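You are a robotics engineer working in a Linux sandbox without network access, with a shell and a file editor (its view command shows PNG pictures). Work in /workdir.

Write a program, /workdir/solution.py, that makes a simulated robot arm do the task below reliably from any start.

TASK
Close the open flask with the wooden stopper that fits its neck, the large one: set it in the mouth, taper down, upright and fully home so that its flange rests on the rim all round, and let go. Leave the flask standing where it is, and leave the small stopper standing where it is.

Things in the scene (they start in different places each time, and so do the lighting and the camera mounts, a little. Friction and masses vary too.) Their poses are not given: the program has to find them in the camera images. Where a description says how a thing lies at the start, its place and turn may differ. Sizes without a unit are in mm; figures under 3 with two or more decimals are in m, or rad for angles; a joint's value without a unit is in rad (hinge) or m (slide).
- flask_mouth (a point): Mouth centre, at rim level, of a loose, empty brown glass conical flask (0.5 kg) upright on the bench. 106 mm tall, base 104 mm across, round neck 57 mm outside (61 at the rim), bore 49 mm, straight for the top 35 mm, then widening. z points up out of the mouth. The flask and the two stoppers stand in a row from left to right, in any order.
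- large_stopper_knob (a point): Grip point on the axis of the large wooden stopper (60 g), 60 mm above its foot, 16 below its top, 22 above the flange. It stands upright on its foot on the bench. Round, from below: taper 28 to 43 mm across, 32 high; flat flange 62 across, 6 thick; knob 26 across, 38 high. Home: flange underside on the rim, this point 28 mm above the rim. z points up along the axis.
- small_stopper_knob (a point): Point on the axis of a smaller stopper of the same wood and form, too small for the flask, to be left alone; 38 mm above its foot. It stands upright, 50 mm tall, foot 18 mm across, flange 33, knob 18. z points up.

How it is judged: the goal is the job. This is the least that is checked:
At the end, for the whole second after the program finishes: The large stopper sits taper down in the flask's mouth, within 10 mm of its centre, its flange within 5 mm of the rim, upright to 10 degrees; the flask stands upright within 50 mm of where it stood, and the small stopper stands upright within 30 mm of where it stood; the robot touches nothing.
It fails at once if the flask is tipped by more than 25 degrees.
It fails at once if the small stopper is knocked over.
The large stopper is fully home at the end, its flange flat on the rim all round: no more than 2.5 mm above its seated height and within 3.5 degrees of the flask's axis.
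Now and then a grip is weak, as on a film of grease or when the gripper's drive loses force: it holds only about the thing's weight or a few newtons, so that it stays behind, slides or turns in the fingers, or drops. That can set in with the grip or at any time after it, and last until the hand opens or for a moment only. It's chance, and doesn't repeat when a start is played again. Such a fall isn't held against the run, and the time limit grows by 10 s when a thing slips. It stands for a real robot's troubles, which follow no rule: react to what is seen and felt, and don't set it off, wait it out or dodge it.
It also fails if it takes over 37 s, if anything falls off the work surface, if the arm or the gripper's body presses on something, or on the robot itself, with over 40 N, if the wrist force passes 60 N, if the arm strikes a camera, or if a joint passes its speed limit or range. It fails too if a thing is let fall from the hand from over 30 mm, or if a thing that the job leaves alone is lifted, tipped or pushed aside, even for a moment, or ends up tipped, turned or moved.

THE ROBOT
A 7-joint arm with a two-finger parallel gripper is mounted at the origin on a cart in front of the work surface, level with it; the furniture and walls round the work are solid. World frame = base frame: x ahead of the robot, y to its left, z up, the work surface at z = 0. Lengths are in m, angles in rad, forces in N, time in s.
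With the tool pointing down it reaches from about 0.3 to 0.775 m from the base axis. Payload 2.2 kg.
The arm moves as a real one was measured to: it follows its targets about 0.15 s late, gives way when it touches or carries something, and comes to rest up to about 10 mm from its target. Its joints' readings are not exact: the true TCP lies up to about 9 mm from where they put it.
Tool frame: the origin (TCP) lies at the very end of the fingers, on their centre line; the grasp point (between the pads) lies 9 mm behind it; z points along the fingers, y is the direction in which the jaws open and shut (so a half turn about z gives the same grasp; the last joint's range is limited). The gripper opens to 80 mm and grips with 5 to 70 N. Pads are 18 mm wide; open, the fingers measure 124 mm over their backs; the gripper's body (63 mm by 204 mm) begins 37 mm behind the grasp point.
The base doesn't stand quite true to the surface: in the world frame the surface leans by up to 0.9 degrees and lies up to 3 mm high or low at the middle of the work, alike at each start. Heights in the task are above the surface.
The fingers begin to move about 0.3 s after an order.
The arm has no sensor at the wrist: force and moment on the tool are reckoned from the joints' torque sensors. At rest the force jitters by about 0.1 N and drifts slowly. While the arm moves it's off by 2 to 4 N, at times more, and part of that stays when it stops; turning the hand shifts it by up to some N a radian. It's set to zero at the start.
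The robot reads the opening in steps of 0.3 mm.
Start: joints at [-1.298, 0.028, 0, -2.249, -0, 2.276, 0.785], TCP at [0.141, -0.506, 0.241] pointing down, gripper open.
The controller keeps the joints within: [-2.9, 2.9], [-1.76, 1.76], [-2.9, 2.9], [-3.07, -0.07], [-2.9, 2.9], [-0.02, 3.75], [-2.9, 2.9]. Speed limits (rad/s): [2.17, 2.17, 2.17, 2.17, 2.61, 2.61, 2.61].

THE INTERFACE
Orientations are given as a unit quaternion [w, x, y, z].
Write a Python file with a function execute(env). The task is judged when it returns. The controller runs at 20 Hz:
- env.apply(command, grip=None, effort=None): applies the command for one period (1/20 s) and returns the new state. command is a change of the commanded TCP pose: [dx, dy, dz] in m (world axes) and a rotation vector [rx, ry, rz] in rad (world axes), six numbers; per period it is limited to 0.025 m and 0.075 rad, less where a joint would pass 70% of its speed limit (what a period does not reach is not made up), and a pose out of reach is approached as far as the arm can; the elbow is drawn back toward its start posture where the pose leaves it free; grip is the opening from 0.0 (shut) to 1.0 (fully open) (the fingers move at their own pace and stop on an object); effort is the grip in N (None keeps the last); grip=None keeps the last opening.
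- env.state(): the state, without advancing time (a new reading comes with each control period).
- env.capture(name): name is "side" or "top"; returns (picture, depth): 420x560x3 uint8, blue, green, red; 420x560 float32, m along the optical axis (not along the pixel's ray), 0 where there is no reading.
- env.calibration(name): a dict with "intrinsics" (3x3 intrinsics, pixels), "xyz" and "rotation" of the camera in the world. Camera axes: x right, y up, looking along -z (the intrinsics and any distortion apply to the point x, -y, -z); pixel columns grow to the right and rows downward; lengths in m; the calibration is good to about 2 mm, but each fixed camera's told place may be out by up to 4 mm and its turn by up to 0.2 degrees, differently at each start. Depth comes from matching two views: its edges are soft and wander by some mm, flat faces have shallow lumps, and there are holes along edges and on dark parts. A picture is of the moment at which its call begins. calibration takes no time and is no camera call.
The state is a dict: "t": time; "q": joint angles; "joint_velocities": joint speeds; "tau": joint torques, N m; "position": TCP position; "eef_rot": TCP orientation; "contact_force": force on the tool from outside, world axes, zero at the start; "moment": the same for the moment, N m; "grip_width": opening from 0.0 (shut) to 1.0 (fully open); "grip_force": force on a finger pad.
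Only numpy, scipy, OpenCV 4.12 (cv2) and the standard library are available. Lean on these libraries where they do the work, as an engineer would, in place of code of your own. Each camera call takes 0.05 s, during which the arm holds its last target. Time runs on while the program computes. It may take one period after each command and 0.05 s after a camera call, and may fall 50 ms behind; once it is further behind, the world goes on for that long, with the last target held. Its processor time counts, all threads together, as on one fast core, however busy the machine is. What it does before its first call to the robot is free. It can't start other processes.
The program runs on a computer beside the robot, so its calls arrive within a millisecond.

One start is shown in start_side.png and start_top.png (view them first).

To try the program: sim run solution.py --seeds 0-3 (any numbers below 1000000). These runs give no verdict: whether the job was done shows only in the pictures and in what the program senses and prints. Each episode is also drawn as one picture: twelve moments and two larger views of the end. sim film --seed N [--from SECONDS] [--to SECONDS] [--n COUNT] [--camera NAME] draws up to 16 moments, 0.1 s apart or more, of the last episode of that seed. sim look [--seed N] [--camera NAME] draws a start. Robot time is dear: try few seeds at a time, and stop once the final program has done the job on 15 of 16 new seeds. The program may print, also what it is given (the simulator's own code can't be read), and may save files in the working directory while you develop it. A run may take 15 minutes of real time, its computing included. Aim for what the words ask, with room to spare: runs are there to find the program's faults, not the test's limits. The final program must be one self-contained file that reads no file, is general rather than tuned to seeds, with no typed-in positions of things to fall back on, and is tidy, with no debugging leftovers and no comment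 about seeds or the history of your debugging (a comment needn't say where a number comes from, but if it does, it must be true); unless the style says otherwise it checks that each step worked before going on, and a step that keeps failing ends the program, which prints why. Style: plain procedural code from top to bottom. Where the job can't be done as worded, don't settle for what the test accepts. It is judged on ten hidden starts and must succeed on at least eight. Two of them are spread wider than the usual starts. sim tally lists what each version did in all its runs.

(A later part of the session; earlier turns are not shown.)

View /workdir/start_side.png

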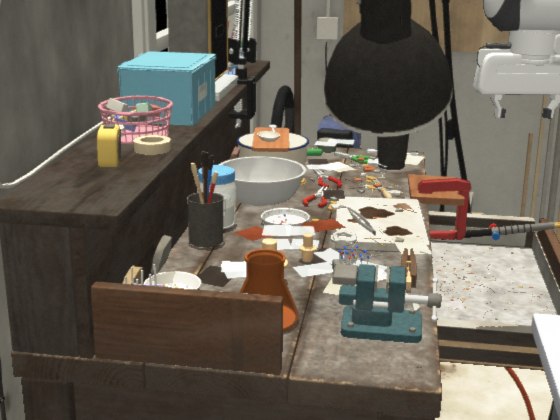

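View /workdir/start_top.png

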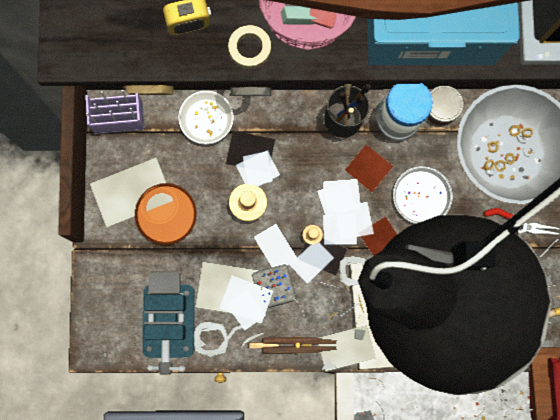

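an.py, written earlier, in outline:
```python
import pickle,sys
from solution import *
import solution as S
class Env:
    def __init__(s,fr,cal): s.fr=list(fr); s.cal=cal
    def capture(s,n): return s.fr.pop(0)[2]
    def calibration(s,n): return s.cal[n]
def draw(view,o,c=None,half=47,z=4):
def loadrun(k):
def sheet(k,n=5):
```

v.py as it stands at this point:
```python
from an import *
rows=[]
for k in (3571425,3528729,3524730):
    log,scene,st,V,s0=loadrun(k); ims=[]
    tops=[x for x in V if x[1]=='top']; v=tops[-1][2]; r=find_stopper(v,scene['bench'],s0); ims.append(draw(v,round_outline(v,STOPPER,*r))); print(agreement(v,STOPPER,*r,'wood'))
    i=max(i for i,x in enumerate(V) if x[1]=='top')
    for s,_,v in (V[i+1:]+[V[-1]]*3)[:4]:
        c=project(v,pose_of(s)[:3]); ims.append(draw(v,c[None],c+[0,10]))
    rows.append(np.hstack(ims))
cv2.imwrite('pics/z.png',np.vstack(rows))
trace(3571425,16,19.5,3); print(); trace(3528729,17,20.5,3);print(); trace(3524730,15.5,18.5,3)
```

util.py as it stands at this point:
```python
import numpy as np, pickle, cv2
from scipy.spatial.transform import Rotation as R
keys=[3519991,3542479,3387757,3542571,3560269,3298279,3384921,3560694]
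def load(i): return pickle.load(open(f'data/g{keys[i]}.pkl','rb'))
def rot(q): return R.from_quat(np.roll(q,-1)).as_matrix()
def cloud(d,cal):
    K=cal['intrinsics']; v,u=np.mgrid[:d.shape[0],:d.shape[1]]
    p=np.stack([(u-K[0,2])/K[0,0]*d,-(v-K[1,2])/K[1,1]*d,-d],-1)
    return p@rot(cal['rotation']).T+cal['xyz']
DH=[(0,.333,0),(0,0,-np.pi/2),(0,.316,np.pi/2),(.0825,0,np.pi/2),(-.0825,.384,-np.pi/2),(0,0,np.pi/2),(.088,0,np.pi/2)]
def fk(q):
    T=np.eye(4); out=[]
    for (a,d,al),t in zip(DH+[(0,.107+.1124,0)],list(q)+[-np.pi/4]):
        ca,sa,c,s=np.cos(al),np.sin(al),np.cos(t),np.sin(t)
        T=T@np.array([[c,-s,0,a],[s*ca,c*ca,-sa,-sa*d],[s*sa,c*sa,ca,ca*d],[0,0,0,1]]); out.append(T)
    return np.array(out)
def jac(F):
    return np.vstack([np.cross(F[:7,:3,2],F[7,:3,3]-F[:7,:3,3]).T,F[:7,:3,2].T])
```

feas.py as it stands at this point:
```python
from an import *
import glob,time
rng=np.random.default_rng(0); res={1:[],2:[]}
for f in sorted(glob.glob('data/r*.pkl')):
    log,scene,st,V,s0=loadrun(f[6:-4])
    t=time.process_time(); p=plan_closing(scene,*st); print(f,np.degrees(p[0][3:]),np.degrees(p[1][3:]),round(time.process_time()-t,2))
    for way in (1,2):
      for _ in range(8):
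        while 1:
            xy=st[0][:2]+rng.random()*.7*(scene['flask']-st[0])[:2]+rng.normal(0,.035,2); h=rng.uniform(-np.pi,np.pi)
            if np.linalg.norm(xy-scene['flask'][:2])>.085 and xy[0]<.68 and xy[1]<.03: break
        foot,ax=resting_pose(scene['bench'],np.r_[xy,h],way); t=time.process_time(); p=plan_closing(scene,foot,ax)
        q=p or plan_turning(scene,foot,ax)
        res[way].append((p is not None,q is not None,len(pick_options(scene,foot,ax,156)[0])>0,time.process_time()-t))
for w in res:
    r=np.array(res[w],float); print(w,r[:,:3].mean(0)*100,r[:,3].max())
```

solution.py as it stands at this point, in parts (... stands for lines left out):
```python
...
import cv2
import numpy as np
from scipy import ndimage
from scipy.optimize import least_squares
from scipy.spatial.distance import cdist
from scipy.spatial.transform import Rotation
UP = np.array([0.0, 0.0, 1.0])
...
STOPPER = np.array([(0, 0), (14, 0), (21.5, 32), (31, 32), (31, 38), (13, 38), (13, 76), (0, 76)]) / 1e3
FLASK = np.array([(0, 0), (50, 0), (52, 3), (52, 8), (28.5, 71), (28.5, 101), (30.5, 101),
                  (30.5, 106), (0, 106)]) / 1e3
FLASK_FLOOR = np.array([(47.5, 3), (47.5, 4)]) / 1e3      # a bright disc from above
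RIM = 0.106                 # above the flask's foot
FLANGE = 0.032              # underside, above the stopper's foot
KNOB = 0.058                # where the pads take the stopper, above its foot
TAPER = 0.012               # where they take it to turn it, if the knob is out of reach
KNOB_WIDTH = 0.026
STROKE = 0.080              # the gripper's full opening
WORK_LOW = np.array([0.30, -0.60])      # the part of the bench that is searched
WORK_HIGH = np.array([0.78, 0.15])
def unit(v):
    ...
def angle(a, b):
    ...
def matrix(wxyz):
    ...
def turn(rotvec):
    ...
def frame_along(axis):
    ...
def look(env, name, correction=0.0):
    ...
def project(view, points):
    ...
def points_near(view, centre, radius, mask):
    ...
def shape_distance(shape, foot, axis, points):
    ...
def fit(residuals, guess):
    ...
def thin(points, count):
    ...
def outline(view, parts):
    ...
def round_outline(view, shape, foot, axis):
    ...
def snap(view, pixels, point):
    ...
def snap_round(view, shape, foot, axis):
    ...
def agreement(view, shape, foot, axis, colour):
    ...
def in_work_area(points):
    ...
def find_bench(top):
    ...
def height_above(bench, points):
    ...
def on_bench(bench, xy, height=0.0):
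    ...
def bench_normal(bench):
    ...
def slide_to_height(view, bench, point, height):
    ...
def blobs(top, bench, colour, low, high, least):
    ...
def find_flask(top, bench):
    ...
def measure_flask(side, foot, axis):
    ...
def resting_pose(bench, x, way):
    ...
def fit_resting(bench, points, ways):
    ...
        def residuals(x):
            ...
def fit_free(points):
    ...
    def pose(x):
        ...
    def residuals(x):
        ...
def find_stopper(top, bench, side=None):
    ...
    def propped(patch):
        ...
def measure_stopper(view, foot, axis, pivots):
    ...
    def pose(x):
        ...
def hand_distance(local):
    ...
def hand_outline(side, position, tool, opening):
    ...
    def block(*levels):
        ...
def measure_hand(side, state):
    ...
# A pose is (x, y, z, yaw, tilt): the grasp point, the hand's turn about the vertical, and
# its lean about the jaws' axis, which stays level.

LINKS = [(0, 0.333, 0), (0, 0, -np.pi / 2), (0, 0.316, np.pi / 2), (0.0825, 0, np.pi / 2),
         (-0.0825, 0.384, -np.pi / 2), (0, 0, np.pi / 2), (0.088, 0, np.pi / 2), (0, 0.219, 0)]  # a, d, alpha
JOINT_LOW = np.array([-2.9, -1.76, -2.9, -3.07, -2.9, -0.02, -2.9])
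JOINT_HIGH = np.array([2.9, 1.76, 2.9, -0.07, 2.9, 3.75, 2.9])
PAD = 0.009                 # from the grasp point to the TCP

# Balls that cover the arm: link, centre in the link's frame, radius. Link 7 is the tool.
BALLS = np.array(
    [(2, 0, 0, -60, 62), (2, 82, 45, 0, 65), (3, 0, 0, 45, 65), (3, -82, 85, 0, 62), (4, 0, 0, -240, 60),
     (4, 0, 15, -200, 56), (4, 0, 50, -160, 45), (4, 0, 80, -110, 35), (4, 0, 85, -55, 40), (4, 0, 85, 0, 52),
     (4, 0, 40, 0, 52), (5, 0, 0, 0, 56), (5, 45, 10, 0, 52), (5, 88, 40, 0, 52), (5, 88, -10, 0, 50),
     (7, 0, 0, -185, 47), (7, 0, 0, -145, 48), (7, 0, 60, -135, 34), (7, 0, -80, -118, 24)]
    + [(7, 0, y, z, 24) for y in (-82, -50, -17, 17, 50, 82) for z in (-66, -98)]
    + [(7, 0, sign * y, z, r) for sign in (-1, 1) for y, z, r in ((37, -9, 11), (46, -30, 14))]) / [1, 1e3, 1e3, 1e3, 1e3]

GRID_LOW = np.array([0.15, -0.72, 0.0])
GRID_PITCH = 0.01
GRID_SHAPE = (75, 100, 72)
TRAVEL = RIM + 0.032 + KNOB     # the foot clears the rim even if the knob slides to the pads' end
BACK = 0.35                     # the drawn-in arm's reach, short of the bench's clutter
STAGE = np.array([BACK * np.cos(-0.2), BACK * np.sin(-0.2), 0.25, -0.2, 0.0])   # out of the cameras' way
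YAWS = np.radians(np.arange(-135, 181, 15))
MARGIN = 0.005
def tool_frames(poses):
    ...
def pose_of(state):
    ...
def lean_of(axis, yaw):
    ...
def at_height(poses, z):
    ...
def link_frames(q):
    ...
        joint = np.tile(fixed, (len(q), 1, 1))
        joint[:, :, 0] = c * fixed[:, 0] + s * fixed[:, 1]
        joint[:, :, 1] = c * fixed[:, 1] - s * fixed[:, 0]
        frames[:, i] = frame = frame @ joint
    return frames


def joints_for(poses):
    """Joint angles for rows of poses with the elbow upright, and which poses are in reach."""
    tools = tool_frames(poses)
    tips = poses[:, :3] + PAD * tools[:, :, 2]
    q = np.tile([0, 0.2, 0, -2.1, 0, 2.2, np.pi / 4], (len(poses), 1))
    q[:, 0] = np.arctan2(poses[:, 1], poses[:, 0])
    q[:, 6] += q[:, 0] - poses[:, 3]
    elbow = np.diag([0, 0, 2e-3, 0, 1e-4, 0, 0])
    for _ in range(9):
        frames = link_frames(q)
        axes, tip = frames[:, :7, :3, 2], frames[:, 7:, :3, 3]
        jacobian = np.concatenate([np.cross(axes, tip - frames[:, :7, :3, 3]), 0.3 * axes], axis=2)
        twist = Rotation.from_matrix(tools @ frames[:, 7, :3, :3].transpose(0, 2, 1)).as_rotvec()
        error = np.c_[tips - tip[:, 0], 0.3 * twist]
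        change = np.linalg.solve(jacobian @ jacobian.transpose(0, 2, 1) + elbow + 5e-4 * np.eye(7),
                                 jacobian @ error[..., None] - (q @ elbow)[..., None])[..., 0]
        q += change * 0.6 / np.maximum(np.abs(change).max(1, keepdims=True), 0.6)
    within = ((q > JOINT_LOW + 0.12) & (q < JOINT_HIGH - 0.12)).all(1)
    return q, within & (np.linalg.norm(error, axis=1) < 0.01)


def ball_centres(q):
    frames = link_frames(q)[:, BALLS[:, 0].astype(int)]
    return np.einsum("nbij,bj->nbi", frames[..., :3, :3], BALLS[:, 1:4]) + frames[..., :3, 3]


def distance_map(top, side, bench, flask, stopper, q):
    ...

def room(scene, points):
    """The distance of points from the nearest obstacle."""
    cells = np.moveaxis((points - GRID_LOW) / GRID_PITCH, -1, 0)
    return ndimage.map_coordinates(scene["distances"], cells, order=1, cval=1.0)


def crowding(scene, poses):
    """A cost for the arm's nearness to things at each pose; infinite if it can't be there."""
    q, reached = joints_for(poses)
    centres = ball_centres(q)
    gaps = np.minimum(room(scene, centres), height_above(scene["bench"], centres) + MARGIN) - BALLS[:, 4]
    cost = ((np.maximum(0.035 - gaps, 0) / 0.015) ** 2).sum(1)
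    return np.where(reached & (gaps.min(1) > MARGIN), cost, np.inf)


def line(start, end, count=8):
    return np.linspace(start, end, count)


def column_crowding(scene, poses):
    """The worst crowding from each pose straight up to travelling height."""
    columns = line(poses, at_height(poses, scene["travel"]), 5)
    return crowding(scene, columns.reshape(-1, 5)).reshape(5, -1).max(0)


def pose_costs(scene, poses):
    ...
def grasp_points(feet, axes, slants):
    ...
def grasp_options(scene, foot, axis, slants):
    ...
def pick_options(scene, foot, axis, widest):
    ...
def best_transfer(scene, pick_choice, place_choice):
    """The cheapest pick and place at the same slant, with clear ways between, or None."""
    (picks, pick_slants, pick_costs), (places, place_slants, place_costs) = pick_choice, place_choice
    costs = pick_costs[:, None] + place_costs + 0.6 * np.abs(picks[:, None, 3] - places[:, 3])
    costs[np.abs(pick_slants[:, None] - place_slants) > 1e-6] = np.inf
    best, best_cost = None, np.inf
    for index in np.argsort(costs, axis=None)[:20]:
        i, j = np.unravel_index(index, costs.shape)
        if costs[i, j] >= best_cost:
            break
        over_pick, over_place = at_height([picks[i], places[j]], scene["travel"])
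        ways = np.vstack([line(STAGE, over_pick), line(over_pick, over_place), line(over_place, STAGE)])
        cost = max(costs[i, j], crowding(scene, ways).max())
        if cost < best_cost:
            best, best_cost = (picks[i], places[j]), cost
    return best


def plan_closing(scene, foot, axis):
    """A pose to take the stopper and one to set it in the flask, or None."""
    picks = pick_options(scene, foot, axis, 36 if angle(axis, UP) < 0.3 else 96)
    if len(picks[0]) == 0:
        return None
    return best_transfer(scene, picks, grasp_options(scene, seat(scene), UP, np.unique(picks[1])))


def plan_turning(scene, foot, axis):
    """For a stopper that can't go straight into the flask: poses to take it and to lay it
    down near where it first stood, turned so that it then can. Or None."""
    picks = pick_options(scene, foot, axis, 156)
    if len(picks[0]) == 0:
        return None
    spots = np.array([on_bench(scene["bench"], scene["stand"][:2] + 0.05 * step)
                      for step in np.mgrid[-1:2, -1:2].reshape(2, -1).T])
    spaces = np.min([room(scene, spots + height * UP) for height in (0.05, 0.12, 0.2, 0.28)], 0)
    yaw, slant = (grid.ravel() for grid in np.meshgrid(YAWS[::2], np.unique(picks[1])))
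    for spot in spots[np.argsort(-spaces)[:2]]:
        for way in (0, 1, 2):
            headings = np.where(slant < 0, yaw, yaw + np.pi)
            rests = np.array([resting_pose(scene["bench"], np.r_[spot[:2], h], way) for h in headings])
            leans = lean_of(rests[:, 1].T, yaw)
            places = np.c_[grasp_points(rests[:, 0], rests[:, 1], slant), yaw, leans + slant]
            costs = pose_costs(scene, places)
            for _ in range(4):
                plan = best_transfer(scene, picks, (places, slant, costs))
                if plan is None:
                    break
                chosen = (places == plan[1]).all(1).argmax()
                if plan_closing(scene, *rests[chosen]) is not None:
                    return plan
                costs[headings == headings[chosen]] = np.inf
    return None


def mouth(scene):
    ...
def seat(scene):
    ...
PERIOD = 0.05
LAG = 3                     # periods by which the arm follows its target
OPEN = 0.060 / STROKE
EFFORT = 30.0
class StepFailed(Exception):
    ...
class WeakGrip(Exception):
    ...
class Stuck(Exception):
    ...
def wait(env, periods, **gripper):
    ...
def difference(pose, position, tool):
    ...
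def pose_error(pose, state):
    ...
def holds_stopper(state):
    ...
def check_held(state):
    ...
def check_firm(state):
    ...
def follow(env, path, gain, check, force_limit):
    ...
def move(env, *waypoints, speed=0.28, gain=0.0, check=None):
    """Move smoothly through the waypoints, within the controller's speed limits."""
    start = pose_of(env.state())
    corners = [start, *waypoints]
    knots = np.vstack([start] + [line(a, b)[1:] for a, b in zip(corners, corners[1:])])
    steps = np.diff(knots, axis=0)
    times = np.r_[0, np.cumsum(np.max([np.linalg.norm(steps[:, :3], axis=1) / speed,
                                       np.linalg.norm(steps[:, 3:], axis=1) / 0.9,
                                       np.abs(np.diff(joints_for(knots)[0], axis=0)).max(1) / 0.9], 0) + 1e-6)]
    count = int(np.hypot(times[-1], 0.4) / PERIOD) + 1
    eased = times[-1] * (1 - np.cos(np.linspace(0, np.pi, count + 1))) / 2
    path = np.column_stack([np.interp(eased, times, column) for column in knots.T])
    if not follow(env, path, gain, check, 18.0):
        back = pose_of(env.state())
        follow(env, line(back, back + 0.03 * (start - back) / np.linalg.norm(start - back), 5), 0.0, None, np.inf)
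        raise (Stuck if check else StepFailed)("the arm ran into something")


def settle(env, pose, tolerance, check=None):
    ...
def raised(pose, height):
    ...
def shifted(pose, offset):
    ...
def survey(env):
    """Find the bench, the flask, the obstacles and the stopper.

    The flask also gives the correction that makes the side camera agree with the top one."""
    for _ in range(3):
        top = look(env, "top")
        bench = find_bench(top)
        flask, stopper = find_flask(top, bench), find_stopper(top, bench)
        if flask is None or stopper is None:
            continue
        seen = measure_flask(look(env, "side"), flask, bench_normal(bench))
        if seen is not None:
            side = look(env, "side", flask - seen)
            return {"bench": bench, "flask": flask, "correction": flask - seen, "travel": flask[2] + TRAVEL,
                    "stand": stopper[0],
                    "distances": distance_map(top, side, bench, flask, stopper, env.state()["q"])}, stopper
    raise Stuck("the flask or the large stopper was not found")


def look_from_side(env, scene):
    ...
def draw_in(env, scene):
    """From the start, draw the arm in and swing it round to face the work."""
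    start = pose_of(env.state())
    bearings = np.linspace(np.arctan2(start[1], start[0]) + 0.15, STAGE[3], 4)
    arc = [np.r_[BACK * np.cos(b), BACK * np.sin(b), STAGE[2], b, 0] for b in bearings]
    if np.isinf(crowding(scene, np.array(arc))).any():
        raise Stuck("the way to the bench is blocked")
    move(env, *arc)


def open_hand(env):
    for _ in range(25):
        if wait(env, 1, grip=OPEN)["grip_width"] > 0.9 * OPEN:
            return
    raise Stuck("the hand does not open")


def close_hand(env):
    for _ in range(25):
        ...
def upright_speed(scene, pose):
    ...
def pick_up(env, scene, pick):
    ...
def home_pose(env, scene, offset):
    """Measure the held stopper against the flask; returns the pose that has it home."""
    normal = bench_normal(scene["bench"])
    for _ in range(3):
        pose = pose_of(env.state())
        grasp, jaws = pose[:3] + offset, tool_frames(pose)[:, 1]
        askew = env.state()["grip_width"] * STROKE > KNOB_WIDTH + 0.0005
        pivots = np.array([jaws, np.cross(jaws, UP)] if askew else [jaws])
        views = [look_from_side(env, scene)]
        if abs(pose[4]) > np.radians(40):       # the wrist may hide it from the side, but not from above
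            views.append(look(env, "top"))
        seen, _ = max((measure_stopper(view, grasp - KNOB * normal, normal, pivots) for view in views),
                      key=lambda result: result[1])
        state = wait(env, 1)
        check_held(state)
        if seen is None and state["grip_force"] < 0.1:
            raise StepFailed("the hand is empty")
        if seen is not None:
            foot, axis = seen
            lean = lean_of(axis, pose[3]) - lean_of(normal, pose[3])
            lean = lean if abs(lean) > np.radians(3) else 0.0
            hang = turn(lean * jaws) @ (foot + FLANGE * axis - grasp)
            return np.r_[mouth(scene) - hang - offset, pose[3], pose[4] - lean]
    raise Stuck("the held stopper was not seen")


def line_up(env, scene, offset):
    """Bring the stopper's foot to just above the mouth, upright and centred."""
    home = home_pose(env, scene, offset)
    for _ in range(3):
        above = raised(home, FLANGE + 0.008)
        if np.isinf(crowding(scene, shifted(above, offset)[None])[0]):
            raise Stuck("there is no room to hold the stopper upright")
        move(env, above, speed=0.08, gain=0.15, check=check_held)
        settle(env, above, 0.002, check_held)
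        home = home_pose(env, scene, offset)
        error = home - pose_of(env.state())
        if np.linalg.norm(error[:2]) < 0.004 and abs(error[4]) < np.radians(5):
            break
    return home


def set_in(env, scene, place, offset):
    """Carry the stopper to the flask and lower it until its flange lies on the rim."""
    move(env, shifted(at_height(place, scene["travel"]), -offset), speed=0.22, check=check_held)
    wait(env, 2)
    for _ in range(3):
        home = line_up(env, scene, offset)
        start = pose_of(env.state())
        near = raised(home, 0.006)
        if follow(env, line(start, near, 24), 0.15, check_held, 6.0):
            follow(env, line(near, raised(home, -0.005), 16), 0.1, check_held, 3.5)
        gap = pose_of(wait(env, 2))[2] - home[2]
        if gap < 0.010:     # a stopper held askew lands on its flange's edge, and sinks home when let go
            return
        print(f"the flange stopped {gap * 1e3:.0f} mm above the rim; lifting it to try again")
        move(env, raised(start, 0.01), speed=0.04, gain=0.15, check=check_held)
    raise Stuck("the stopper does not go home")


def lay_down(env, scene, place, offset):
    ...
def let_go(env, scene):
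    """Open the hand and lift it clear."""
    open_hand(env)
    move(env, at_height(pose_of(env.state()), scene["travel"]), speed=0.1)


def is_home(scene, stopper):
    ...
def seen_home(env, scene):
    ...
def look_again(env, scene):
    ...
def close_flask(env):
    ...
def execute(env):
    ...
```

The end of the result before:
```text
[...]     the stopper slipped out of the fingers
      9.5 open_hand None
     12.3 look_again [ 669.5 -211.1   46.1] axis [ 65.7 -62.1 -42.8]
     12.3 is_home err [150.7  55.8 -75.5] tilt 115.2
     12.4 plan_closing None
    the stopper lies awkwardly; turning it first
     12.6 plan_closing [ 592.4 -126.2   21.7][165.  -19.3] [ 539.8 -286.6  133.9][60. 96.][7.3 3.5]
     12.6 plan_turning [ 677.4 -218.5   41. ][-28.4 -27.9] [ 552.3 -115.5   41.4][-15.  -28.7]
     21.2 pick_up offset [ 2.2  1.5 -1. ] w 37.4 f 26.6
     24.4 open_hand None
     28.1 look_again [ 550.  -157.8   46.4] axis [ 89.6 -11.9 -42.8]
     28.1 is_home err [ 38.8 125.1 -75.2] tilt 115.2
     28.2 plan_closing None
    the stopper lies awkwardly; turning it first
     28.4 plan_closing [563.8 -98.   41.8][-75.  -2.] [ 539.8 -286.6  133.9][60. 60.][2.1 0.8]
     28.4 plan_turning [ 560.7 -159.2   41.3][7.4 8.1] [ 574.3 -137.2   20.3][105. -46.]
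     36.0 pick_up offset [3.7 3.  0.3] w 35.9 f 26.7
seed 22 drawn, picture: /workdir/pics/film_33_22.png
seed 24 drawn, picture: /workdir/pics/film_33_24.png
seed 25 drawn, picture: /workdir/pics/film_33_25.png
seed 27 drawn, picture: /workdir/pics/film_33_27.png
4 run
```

```bash
cd /workdir; ls -t data | head -5; sim film --seed 24 --from 19 --to 36.5 --n 16
```

```text
r3358337.pkl
r3287497.pkl
r3341726.pkl
r3571425.pkl
r3528729.pkl
picture: /workdir/pics/part_0_24.png
```

View /workdir/pics/part_0_24.png

```bash
cd /workdir; cat > v.py <<'E'
from an import *
log,scene,st,V,s0=loadrun(3528729); occ=GRID_LOW+GRID_PITCH*np.argwhere(scene['distances']==0)
for c,g,s in log:
    if 19.6<s['t']<20.6:
        C=ball_centres(s['q'][None])[0]+[-.005,.012,-.004]; gp=room(scene,C)-BALLS[:,4]; b=gp.argmin()
        print(round(s['t'],2),pose_of(s)[:3]*1e3,s['contact_force'],s['moment']*100,round(gp[b]*1e3),BALLS[b]*1e3,occ[np.linalg.norm(occ-C[b],axis=1).argmin()]*1e3)
P=s0['points'][s0['smooth']]; P=P[(abs(P[:,1]+.12)<.12)&(P[:,0]>.69)&(P[:,0]<.8)]
for z in np.arange(0,.26,.02):
    m=(P[:,2]>z)&(P[:,2]<z+.02)
    if m.sum()>3: print(round(z,2),m.sum(),np.percentile(P[m,0],[2,50])*1e3)
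E
python3 v.py
```

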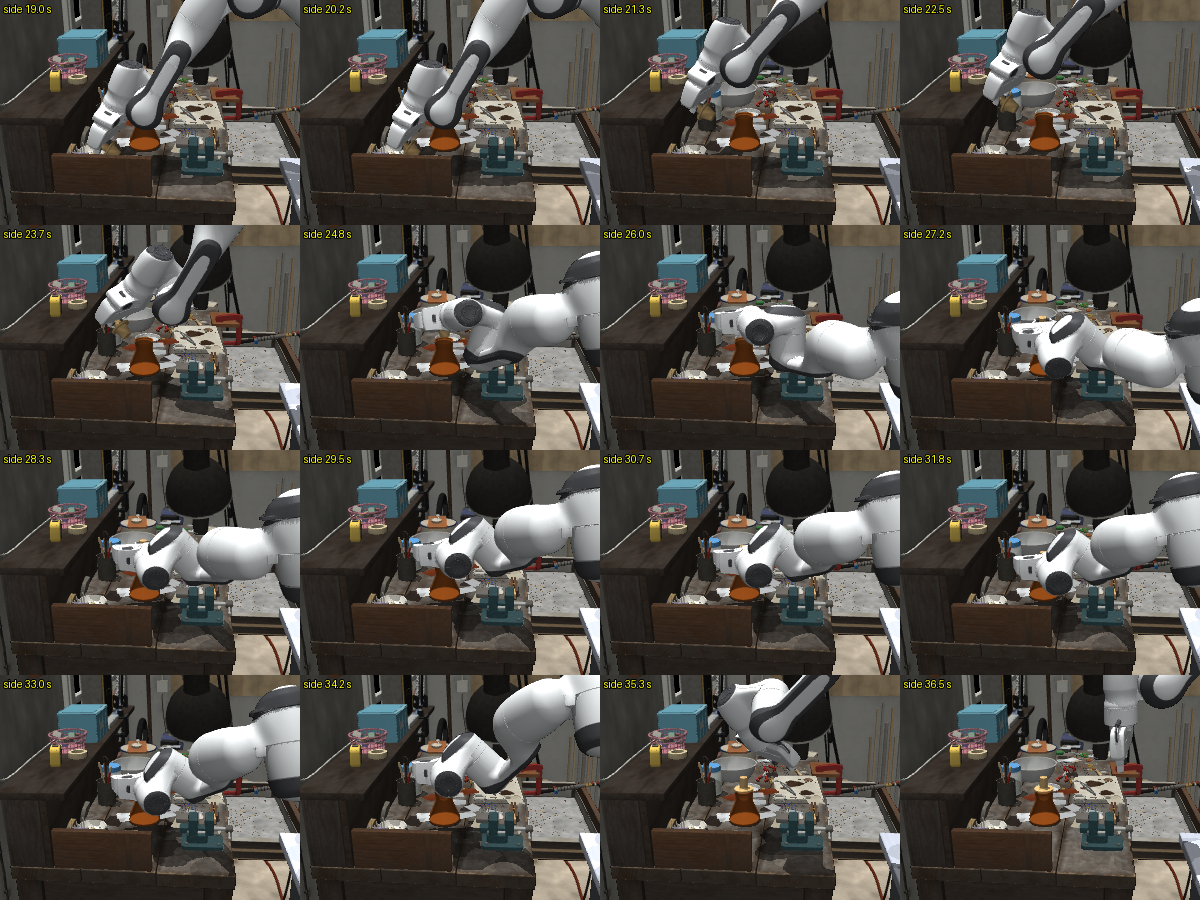

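```text
19.64 [ 686.3 -123.4   42.5] [0.6 0.8 1. ] [-4.2 11.6 13.4] 23 [7000.    0.    0. -185.   47.] [ 720. -110.  210.]
19.69 [ 686.4 -123.4   42.6] [0.8 0.4 0.4] [-5.  12.4  8.6] 23 [7000.    0.    0. -185.   47.] [ 720. -110.  210.]
19.74 [ 686.8 -123.4   42.9] [ 0.4  0.7 -0.3] [-3.7 19.  11.6] 23 [7000.    0.    0. -185.   47.] [ 720. -110.  210.]
19.79 [ 687.7 -123.5   43.8] [-0.5  0.6 -0.8] [-2.3 29.4  8.9] 22 [7000.    0.    0. -185.   47.] [ 720. -110.  210.]
19.84 [ 689.4 -123.8   45.5] [-0.7  0.5 -2.7] [ 0.7 50.9  8.8] 21 [7000.    0.    0. -185.   47.] [ 720. -110.  210.]
19.89 [ 691.6 -124.2   48.5] [ 0.   2.  -2.6] [ 0.9 43.7 30.9] 19 [7000.    0.    0. -145.   48.] [ 720. -110.  210.]
19.94 [ 691.6 -124.4   51.3] [-6.4  1.7 -7.4] [ 11.1 205.7  18.8] 18 [7000.    0.    0. -145.   48.] [ 720. -110.  210.]
19.99 [ 690.6 -124.7   54.5] [-6.4  1.5 -9. ] [ 12.2 246.1  22.5] 16 [7000.    0.    0. -145.   48.] [ 720. -110.  210.]
20.04 [ 689.5 -125.1   59.1] [ -7.2   1.2 -11.2] [ 18.9 275.8  15.5] 15 [7000.    0.    0. -145.   48.] [ 720. -110.  210.]
20.09 [ 692.8 -125.9   69. ] [ 0.5  1.6 -3. ] [-5.5 30.  28.6] 11 [7000.    0.    0. -145.   48.] [ 720. -110.  210.]
20.14 [ 697.4 -126.6   83.4] [ 1.5  0.5 -3. ] [-1.7 40.1 12.6] 7 [7000.    0.    0. -145.   48.] [ 720. -110.  210.]
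20.19 [ 700.5 -126.8   99.2] [ 0.9  1.4 -1.7] [-0.7 39.8 20.8] 6 [7000.    0.    0. -145.   48.] [ 720. -110.  220.]
20.24 [ 702.2 -126.8  115.1] [-0.3  0.6 -0.7] [-0.7 37.2  5.3] 9 [7000.    0.    0. -145.   48.] [ 720. -110.  220.]
20.29 [ 702.8 -126.6  129.8] [ 1.4  1.4 -0.3] [ 1.9 35.1 27.8] 14 [7000.    0.   82.  -98.   24.] [720. -30. 210.]
20.34 [ 702.6 -126.4  143. ] [ 0.8  1.4 -1. ] [ 2.8 50.6 22.6] 11 [7000.    0.   82.  -66.   24.] [720. -30. 210.]
20.39 [ 701.8 -126.2  154.3] [ 1.   1.4 -1.2] [ 2.7 51.9 22.9] 8 [7000.    0.   82.  -66.   24.] [720. -30. 210.]
20.44 [ 700.9 -126.2  163.9] [ 0.9  2.2 -1.8] [ 4.4 59.1 33.7] 8 [7000.    0.   82.  -66.   24.] [720. -30. 210.]
20.49 [ 700.  -126.   172.1] [ 1.9  0.6 -0.3] [ 0.1 36.4 12.5] 10 [7000.    0.   82.  -66.   24.] [720. -30. 220.]
20.54 [ 699.2 -125.9  179. ] [ 0.8  0.8 -1.5] [ 1.3 53.2 15.8] 11 [7000.    0.   82.  -66.   24.] [720. -30. 220.]
20.59 [ 698.6 -125.9  184.7] [ 1.   0.9 -1.2] [ 1.6 47.7 14.4] 14 [7000.    0.   82.  -66.   24.] [720. -30. 220.]
0.0 711 [691.2 729.3]
0.02 133 [755.8 770.2]
0.04 422 [732.5 772.5]
0.06 633 [747.  774.7]
0.08 602 [748.2 775.7]
0.1 533 [773.  775.5]
0.12 302 [772.7 774.9]
0.14 5 [774.1 774.7]
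0.2 1163 [721.9 756. ]
0.22 1796 [726.5 758.3]
0.24 114 [791.4 794.3]
```

```bash
cd /workdir; cat > v.py <<'E'
from an import *
import glob
from util import fk,jac
np.set_printoptions(precision=3)
q0=np.array([-1.298, 0.028, 0, -2.249, -0, 2.276, 0.785]); X=[];Y=[]
logs=[pickle.load(open(f,'rb'))[0] for f in sorted(glob.glob('data/r*.pkl'))]
for log in logs:
    S=[l[2] for l in log]
    for i in range(8,len(S)-4,2):
        if max(np.abs(l[0]).max() for l in log[i-4:i+3])>.004 or S[i+3]['t']-S[i]['t']>.16: continue
        q=S[i]['q']; n=np.linalg.svd(jac(fk(q)))[2][-1]; n*=np.sign(n[0])
        X.append(n*(q0-q)); Y.append(n@(S[i+3]['q']-q)/.15)
X=np.array(X);Y=np.array(Y); w=np.linalg.lstsq(X,Y,rcond=None)[0]; print(len(Y),w,Y.std(),(Y-X@w).std())
for log in logs:
    S=[l[2] for l in log[50::3]]; P=np.array([pose_of(s) for s in S]); Q=np.array([s['q'] for s in S]); q,ok=joints_for(P)
    e=np.linalg.norm(ball_centres(q)-ball_centres(Q),axis=2)[:,4:15].max(1); i=e.argmax()
    print(round(e.max()*1e3),np.degrees(P[i,3:]).round(),q[i].round(2),Q[i].round(2))
E
python3 v.py
```

```text
1188 [ 0.008  1.248  0.197  4.029  0.27  -0.224  0.004] 0.07608483747977467 0.06413602405984854
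33 [-12.  -0.] [-0.25 -0.46 -0.   -2.75  0.    2.29  0.74] [-0.5  -0.48  0.26 -2.75  0.15  2.28  0.63]
35 [-14.  -1.] [-0.23 -0.46  0.   -2.76 -0.    2.33  0.8 ] [-0.5  -0.47  0.29 -2.76  0.17  2.32  0.68]
39 [-15.  -1.] [-0.19 -0.46  0.   -2.75 -0.    2.31  0.86] [-0.49 -0.48  0.31 -2.75  0.19  2.3   0.72]
41 [-14.   0.] [-0.19 -0.5  -0.   -2.79  0.    2.28  0.84] [-0.48 -0.52  0.31 -2.78  0.19  2.27  0.69]
277 [120.  70.] [-0.28  0.42 -0.02 -2.06 -2.05  2.34  0.17] [ 0.82  1.25 -1.12 -2.13  0.77  3.4  -1.68]
37 [-12.  -1.] [-0.22 -0.48 -0.   -2.77  0.    2.3   0.77] [-0.49 -0.5   0.29 -2.76  0.17  2.29  0.64]
240 [ 17. -60.] [-0.44  0.44  0.01 -2.11  1.99  2.47 -1.73] [-1.55  1.12  1.09 -2.28 -0.26  3.41 -0.28]
40 [-8.  0.] [-0.18 -0.49  0.   -2.79 -0.    2.29  0.76] [-0.46 -0.51  0.3  -2.78  0.19  2.28  0.61]
35 [-10.   0.] [-0.24 -0.48  0.   -2.77 -0.    2.28  0.73] [-0.49 -0.5   0.27 -2.76  0.16  2.27  0.61]
35 [-11.  -1.] [-0.23 -0.46 -0.   -2.76  0.    2.31  0.74] [-0.5  -0.48  0.28 -2.76  0.16  2.31  0.62]
39 [-11.  -1.] [-0.19 -0.47  0.   -2.76 -0.    2.3   0.79] [-0.48 -0.49  0.3  -2.76  0.18  2.29  0.65]
370 [ 29. -81.] [-0.48  0.36  0.02 -2.28  2.03  2.   -1.91] [-1.78  1.7   1.2  -2.27 -1.17  3.19  0.07]
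236 [92. 67.] [-0.09  0.43 -0.02 -2.05 -1.42  1.97  0.06] [ 1.06  1.2  -1.31 -2.16 -0.12  2.66 -0.66]
37 [-13.  -1.] [-0.23 -0.48 -0.   -2.76  0.    2.3   0.78] [-0.49 -0.5   0.28 -2.76  0.17  2.29  0.65]
36 [-10.  -0.] [-0.24 -0.49 -0.   -2.78  0.    2.29  0.72] [-0.49 -0.51  0.27 -2.78  0.16  2.28  0.59]
30 [-8. -2.] [-0.27 -0.44 -0.   -2.74  0.    2.32  0.66] [-0.5  -0.45  0.25 -2.74  0.13  2.32  0.56]
39 [-11.  -1.] [-0.19 -0.47  0.   -2.76 -0.    2.3   0.79] [-0.48 -0.49  0.3  -2.76  0.18  2.29  0.65]
```

```bash
cd /workdir; cat > v.py <<'E'
from an import *
import glob
q0=np.array([-1.298, 0.028, 0, -2.249, -0, 2.276, 0.785])
logs=[pickle.load(open(f'data/r{k}.pkl','rb'))[0] for k in (3341726,3358337,3524730,3528729,3322280,3384921,3571425)]
opts=[(k,np.array(W)) for k in (0,.2,.4,.7,1.2) for W in ([1]*7,[0,1,1,1,1,1,0],[0,0,1,0,0,0,0],[0,0,1,0,1,0,0],[0,1,1,1,1,1,1])]
KW=np.array([k*W for k,W in opts]); E=[]
for log in logs:
    S=[l[2] for l in log[::2]]; q=np.tile(S[0]['q'],(len(opts),1)); err=[]
    for s in S:
        for it in range(2):
            F=link_frames(q); ax,tip=F[:,:7,:3,2],F[:,7:,:3,3]
            J=np.concatenate([np.cross(ax,tip-F[:,:7,:3,3]),ax],2).transpose(0,2,1)
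            e=np.c_[s['position']-tip[:,0],Rotation.from_matrix(matrix(s['eef_rot'])@F[:,7,:3,:3].transpose(0,2,1)).as_rotvec()]
            pull=KW*(q0-q)*.05
            q=q+pull+(np.linalg.pinv(J)@(e[...,None]-J@pull[...,None]))[...,0]
        err.append(np.linalg.norm(ball_centres(q)-ball_centres(s['q'][None]),axis=2)[:,4:15].max(1))
    E.append(np.max(err,0))
for o,e in zip(opts,np.array(E).T): print(o,(e*1e3).round())
E
python3 v.py
```

```text
(0, array([1, 1, 1, 1, 1, 1, 1])) [102.  75. 238. 214.  73.  46.  39.]
(0, array([0, 1, 1, 1, 1, 1, 0])) [102.  75. 238. 214.  73.  46.  39.]
(0, array([0, 0, 1, 0, 0, 0, 0])) [102.  75. 238. 214.  73.  46.  39.]
(0, array([0, 0, 1, 0, 1, 0, 0])) [102.  75. 238. 214.  73.  46.  39.]
(0, array([0, 1, 1, 1, 1, 1, 1])) [102.  75. 238. 214.  73.  46.  39.]
(0.2, array([1, 1, 1, 1, 1, 1, 1])) [294.  78. 238. 252.  37.  49.  55.]
(0.2, array([0, 1, 1, 1, 1, 1, 0])) [ 23.  45. 146.  23.  24.  17.  11.]
(0.2, array([0, 0, 1, 0, 0, 0, 0])) [ 28.  61. 238.  77.  27.  31.  15.]
(0.2, array([0, 0, 1, 0, 1, 0, 0])) [ 25.  45. 152.  23.  26.  20.  12.]
(0.2, array([0, 1, 1, 1, 1, 1, 1])) [274.  38. 161. 232.  19.  23.  19.]
(0.4, array([1, 1, 1, 1, 1, 1, 1])) [295.  82. 239. 255.  33.  49.  55.]
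(0.4, array([0, 1, 1, 1, 1, 1, 0])) [ 14.  24. 129.  12.   9.   6.   4.]
(0.4, array([0, 0, 1, 0, 0, 0, 0])) [ 20.  77. 240.  35.  13.  24.   7.]
(0.4, array([0, 0, 1, 0, 1, 0, 0])) [ 16.  26. 135.  12.  11.   9.   5.]
(0.4, array([0, 1, 1, 1, 1, 1, 1])) [277.  54. 157. 235.  27.  16.  17.]
(0.7, array([1, 1, 1, 1, 1, 1, 1])) [294.  94. 239. 255.  32.  49.  54.]
(0.7, array([0, 1, 1, 1, 1, 1, 0])) [  9.   7. 111.  18.   7.   7.   7.]
(0.7, array([0, 0, 1, 0, 0, 0, 0])) [ 50. 102. 242.  32.  14.  19.   3.]
(0.7, array([0, 0, 1, 0, 1, 0, 0])) [ 12.  10. 118.  17.   5.   5.   5.]
(0.7, array([0, 1, 1, 1, 1, 1, 1])) [273.  79. 239. 232.  40.  15.  19.]
(1.2, array([1, 1, 1, 1, 1, 1, 1])) [293. 108. 239. 256.  32.  49.  53.]
(1.2, array([0, 1, 1, 1, 1, 1, 0])) [17. 22. 93. 36. 17. 17. 16.]
(1.2, array([0, 0, 1, 0, 0, 0, 0])) [110. 238. 242.  57.  23.  18.   8.]
(1.2, array([0, 0, 1, 0, 1, 0, 0])) [ 16.  30. 104.  18.  15.  14.  14.]
(1.2, array([0, 1, 1, 1, 1, 1, 1])) [269. 101. 239. 228.  45.  19.  22.]
```

```bash
cd /workdir; python3 - <<'E'
s=open('solution.py').read()
def rep(a,b):
    global s
    assert s.count(a)==1,a
    s=s.replace(a,b)
def between(a,b,new):
    global s
    i=s.index(a); j=s.index(b,i); s=s[:i]+new+s[j:]
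rep("PAD = 0.009 ","POSTURE = np.array([-1.298, 0.028, 0, -2.249, 0, 2.276, 0.785])    # the elbow is drawn back toward this\nPOSTURE_RATE = 0.6 * np.array([0, 1, 1, 1, 1, 1, 0])               # per second\nPAD = 0.009 ")
between("# Balls that cover","GRID_LOW =",'''# Balls that cover the arm: link, centre in the link's frame, radius. Link 7 is the tool.
BALLS = np.array(
    [(2, 0, 0, -60, 70), (2, 82, 45, 0, 73), (3, 0, 0, 45, 73), (3, -82, 85, 0, 70), (4, 0, 0, -240, 68),
     (4, 0, 15, -200, 64), (4, 0, 50, -160, 53), (4, 0, 80, -110, 43), (4, 0, 85, -55, 48), (4, 0, 85, 0, 60),
     (4, 0, 40, 0, 60), (5, 0, 0, 0, 64), (5, 45, 10, 0, 60), (5, 88, 40, 0, 60), (5, 88, -10, 0, 58),
     (7, 0, 0, -185, 57), (7, 0, 0, -145, 56), (7, 0, 60, -135, 38), (7, 0, -80, -118, 26)]
    + [(7, 0, y, z, 24) for y in (-82, -50, -17, 17, 50, 82) for z in (-66, -98)]
    + [(7, 0, sign * y, z, r) for sign in (-1, 1) for y, z, r in ((37, -9, 11), (46, -30, 14))]
) / [1, 1e3, 1e3, 1e3, 1e3]

''')
between("def joints_for(","def ball_centres(",'''def joint_step(q, poses, seconds):
    """Step rows of joint angles toward poses as the controller does, the elbow drifting for so long.

    Also returns whether each row was near its pose and is within the joints' ranges."""
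    tools = tool_frames(poses)
    frames = link_frames(q)
    axes, tip = frames[:, :7, :3, 2], frames[:, 7:, :3, 3]
    jacobian = np.concatenate([np.cross(axes, tip - frames[:, :7, :3, 3]), 0.3 * axes], axis=2).transpose(0, 2, 1)
    twist = Rotation.from_matrix(tools @ frames[:, 7, :3, :3].transpose(0, 2, 1)).as_rotvec()
    error = np.c_[poses[:, :3] + PAD * tools[:, :, 2] - tip[:, 0], 0.3 * twist][..., None]
    drift = (seconds * POSTURE_RATE * (POSTURE - q))[..., None]
    inverse = np.linalg.solve(jacobian @ jacobian.transpose(0, 2, 1) + 1e-4 * np.eye(6), error - jacobian @ drift)
    change = (drift + jacobian.transpose(0, 2, 1) @ inverse)[..., 0]
    q = q + change * 0.6 / np.maximum(np.abs(change).max(1, keepdims=True), 0.6)
    within = ((q > JOINT_LOW + 0.12) & (q < JOINT_HIGH - 0.12)).all(1)
    return q, within & (np.linalg.norm(error[..., 0], axis=1) < 0.02)


def joints_for(poses):
    """Joint angles for rows of poses, and which of the poses are in reach."""
    q = np.tile([0, 0.2, 0, -2.1, 0, 2.2, np.pi / 4], (len(poses), 1))
    q[:, 0] = np.arctan2(poses[:, 1], poses[:, 0])
    q[:, 6] += q[:, 0] - poses[:, 3]
    for seconds in (0, 0, 1, 1, 1, 1, 0, 0):
        q, reached = joint_step(q, poses, seconds)
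    return q, reached


def joints_along(q, knots):
    """The joint angles at each knot for arms that start at rows q, and which knots are reached."""
    steps = []
    for poses in knots:
        q, reached = joint_step(joint_step(q, poses, 0.2)[0], poses, 0)
        steps.append((q, reached))
    return [np.array(column) for column in zip(*steps)]


''')
rep('''def crowding(scene, poses):
    """A cost for the arm's nearness to things at each pose; infinite if it can't be there."""
    q, reached = joints_for(poses)
''','''def crowding(scene, q, reached):
    """A cost for the arm's nearness to things at rows of joint angles; infinite if it can't be there."""
''')
rep('''def line(start, end, count=8):
    return np.linspace(start, end, count)
''','''def knots_through(corners):
    """Poses along straight lines from corner to corner, the first corner included."""
    return np.concatenate([corners[:1]] + [np.linspace(a, b, 9)[1:] for a, b in zip(corners, corners[1:])])
''')
rep('''    columns = line(poses, at_height(poses, scene["travel"]), 5)
    return crowding(scene, columns.reshape(-1, 5)).reshape(5, -1).max(0)
''','''    q, reached = joints_for(poses)
    worst = crowding(scene, q, reached)
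    for level in np.linspace(poses, at_height(poses, scene["travel"]), 5)[1:]:
        q, _ = joint_step(q, level, 0)
        worst = np.maximum(worst, crowding(scene, q, True))
    return worst
''')
between("    best, best_cost = None, np.inf\n    for index","def plan_closing(",'''    order = np.argsort(costs, axis=None)[:min(24, np.isfinite(costs).sum())]
    if len(order) == 0:
        return None
    i, j = np.unravel_index(order, costs.shape)
    stage = np.tile(STAGE, (len(order), 1))
    over_pick, over_place = at_height([picks[i], places[j]], scene["travel"])
    route = knots_through([stage, over_pick, picks[i], over_pick, over_place, places[j], over_place, stage])
    q, reached = joints_along(joints_for(stage)[0], route)
    crowded = crowding(scene, q.reshape(-1, 7), reached.ravel()).reshape(reached.shape).max(0)
    totals = costs[i, j] + crowded + 4 * (q[..., 2] ** 2).max(0)      # a swung elbow is hard to foresee
    best = totals.argmin()
    return (picks[i[best]], places[j[best]]) if np.isfinite(totals[best]) else None


''')
rep('''    for spot in spots[np.argsort(-spaces)[:2]]:
        for way in (0, 1, 2):
''','''    for way in (0, 1, 2):
        for spot in spots[np.argsort(-spaces)[:2]]:
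''')
rep("            for _ in range(4):\n                plan = best_transfer","            for _ in range(3):\n                plan = best_transfer")
rep('''    corners = [start, *waypoints]
    knots = np.vstack([start] + [line(a, b)[1:] for a, b in zip(corners, corners[1:])])
''','''    knots = knots_through([start, *waypoints])
    q = joints_along(env.state()["q"][None], knots[:, None])[0][:, 0]
''')
rep("np.diff(joints_for(knots)[0], axis=0)","np.diff(q, axis=0)")
rep("crowding(scene, np.array(arc))","crowding(scene, *joints_for(np.array(arc)))")
rep('''        if np.isinf(crowding(scene, shifted(above, offset)[None])[0]):''','''        way = knots_through([pose_of(env.state()), above]) + np.r_[offset, 0, 0]
        q, reached = joints_along(env.state()["q"][None], way[:, None])
        if np.isinf(crowding(scene, q[-1], reached[-1])[0]):''')
s=s.replace("follow(env, line(","follow(env, np.linspace(")
rep('''    open_hand(env)
    move(env, at_height(pose_of(env.state()), scene["travel"]), speed=0.1)''','''    open_hand(env)
    pose = pose_of(env.state())
    if pose[2] < scene["travel"] - 0.015:
        move(env, at_height(pose, scene["travel"]), speed=0.12)''')
open('solution.py','w').write(s)
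E
grep -n "line(" solution.py | grep -v outline; OMP_NUM_THREADS=1 python3 feas.py
```

```text
data/r3287497.pkl [ 0.  11.9] [ 0. 12.] 0.23
data/r3298569.pkl [-30.    0.1] [-30.   0.] 0.24
data/r3318263.pkl [-30.    0.3] [-30.   0.] 0.24
data/r3322280.pkl [-90.   12.4] [15. 12.] 0.26
data/r3341726.pkl [ 0.  -0.1] [0. 0.] 0.38
data/r3354724.pkl [  0.  -12.1] [  0. -12.] 0.34
data/r3358337.pkl [30. 12.] [30. 12.] 0.23
data/r3370104.pkl [30.  -0.1] [30.  0.] 0.37
data/r3384921.pkl [45. 24.] [45. 24.] 0.33
data/r3422891.pkl [ 0.  -0.1] [0. 0.] 0.3
data/r3516352.pkl [0. 0.] [0. 0.] 0.25
data/r3524730.pkl [-30.   0.] [-30.   0.] 0.23
data/r3528729.pkl [30. -0.] [30.  0.] 0.23
data/r3536081.pkl [-15.   -0.2] [0. 0.] 0.27
data/r3542571.pkl [30.  -0.1] [30.  0.] 0.38
data/r3571425.pkl [15.  -0.2] [0. 0.] 0.4
data/r3598022.pkl [15. -0.] [15.  0.] 0.38
1 [83.8 88.2 90.4] 1.165153844999999
2 [ 6.6 61.8 92.6] 3.0485001039999986
```

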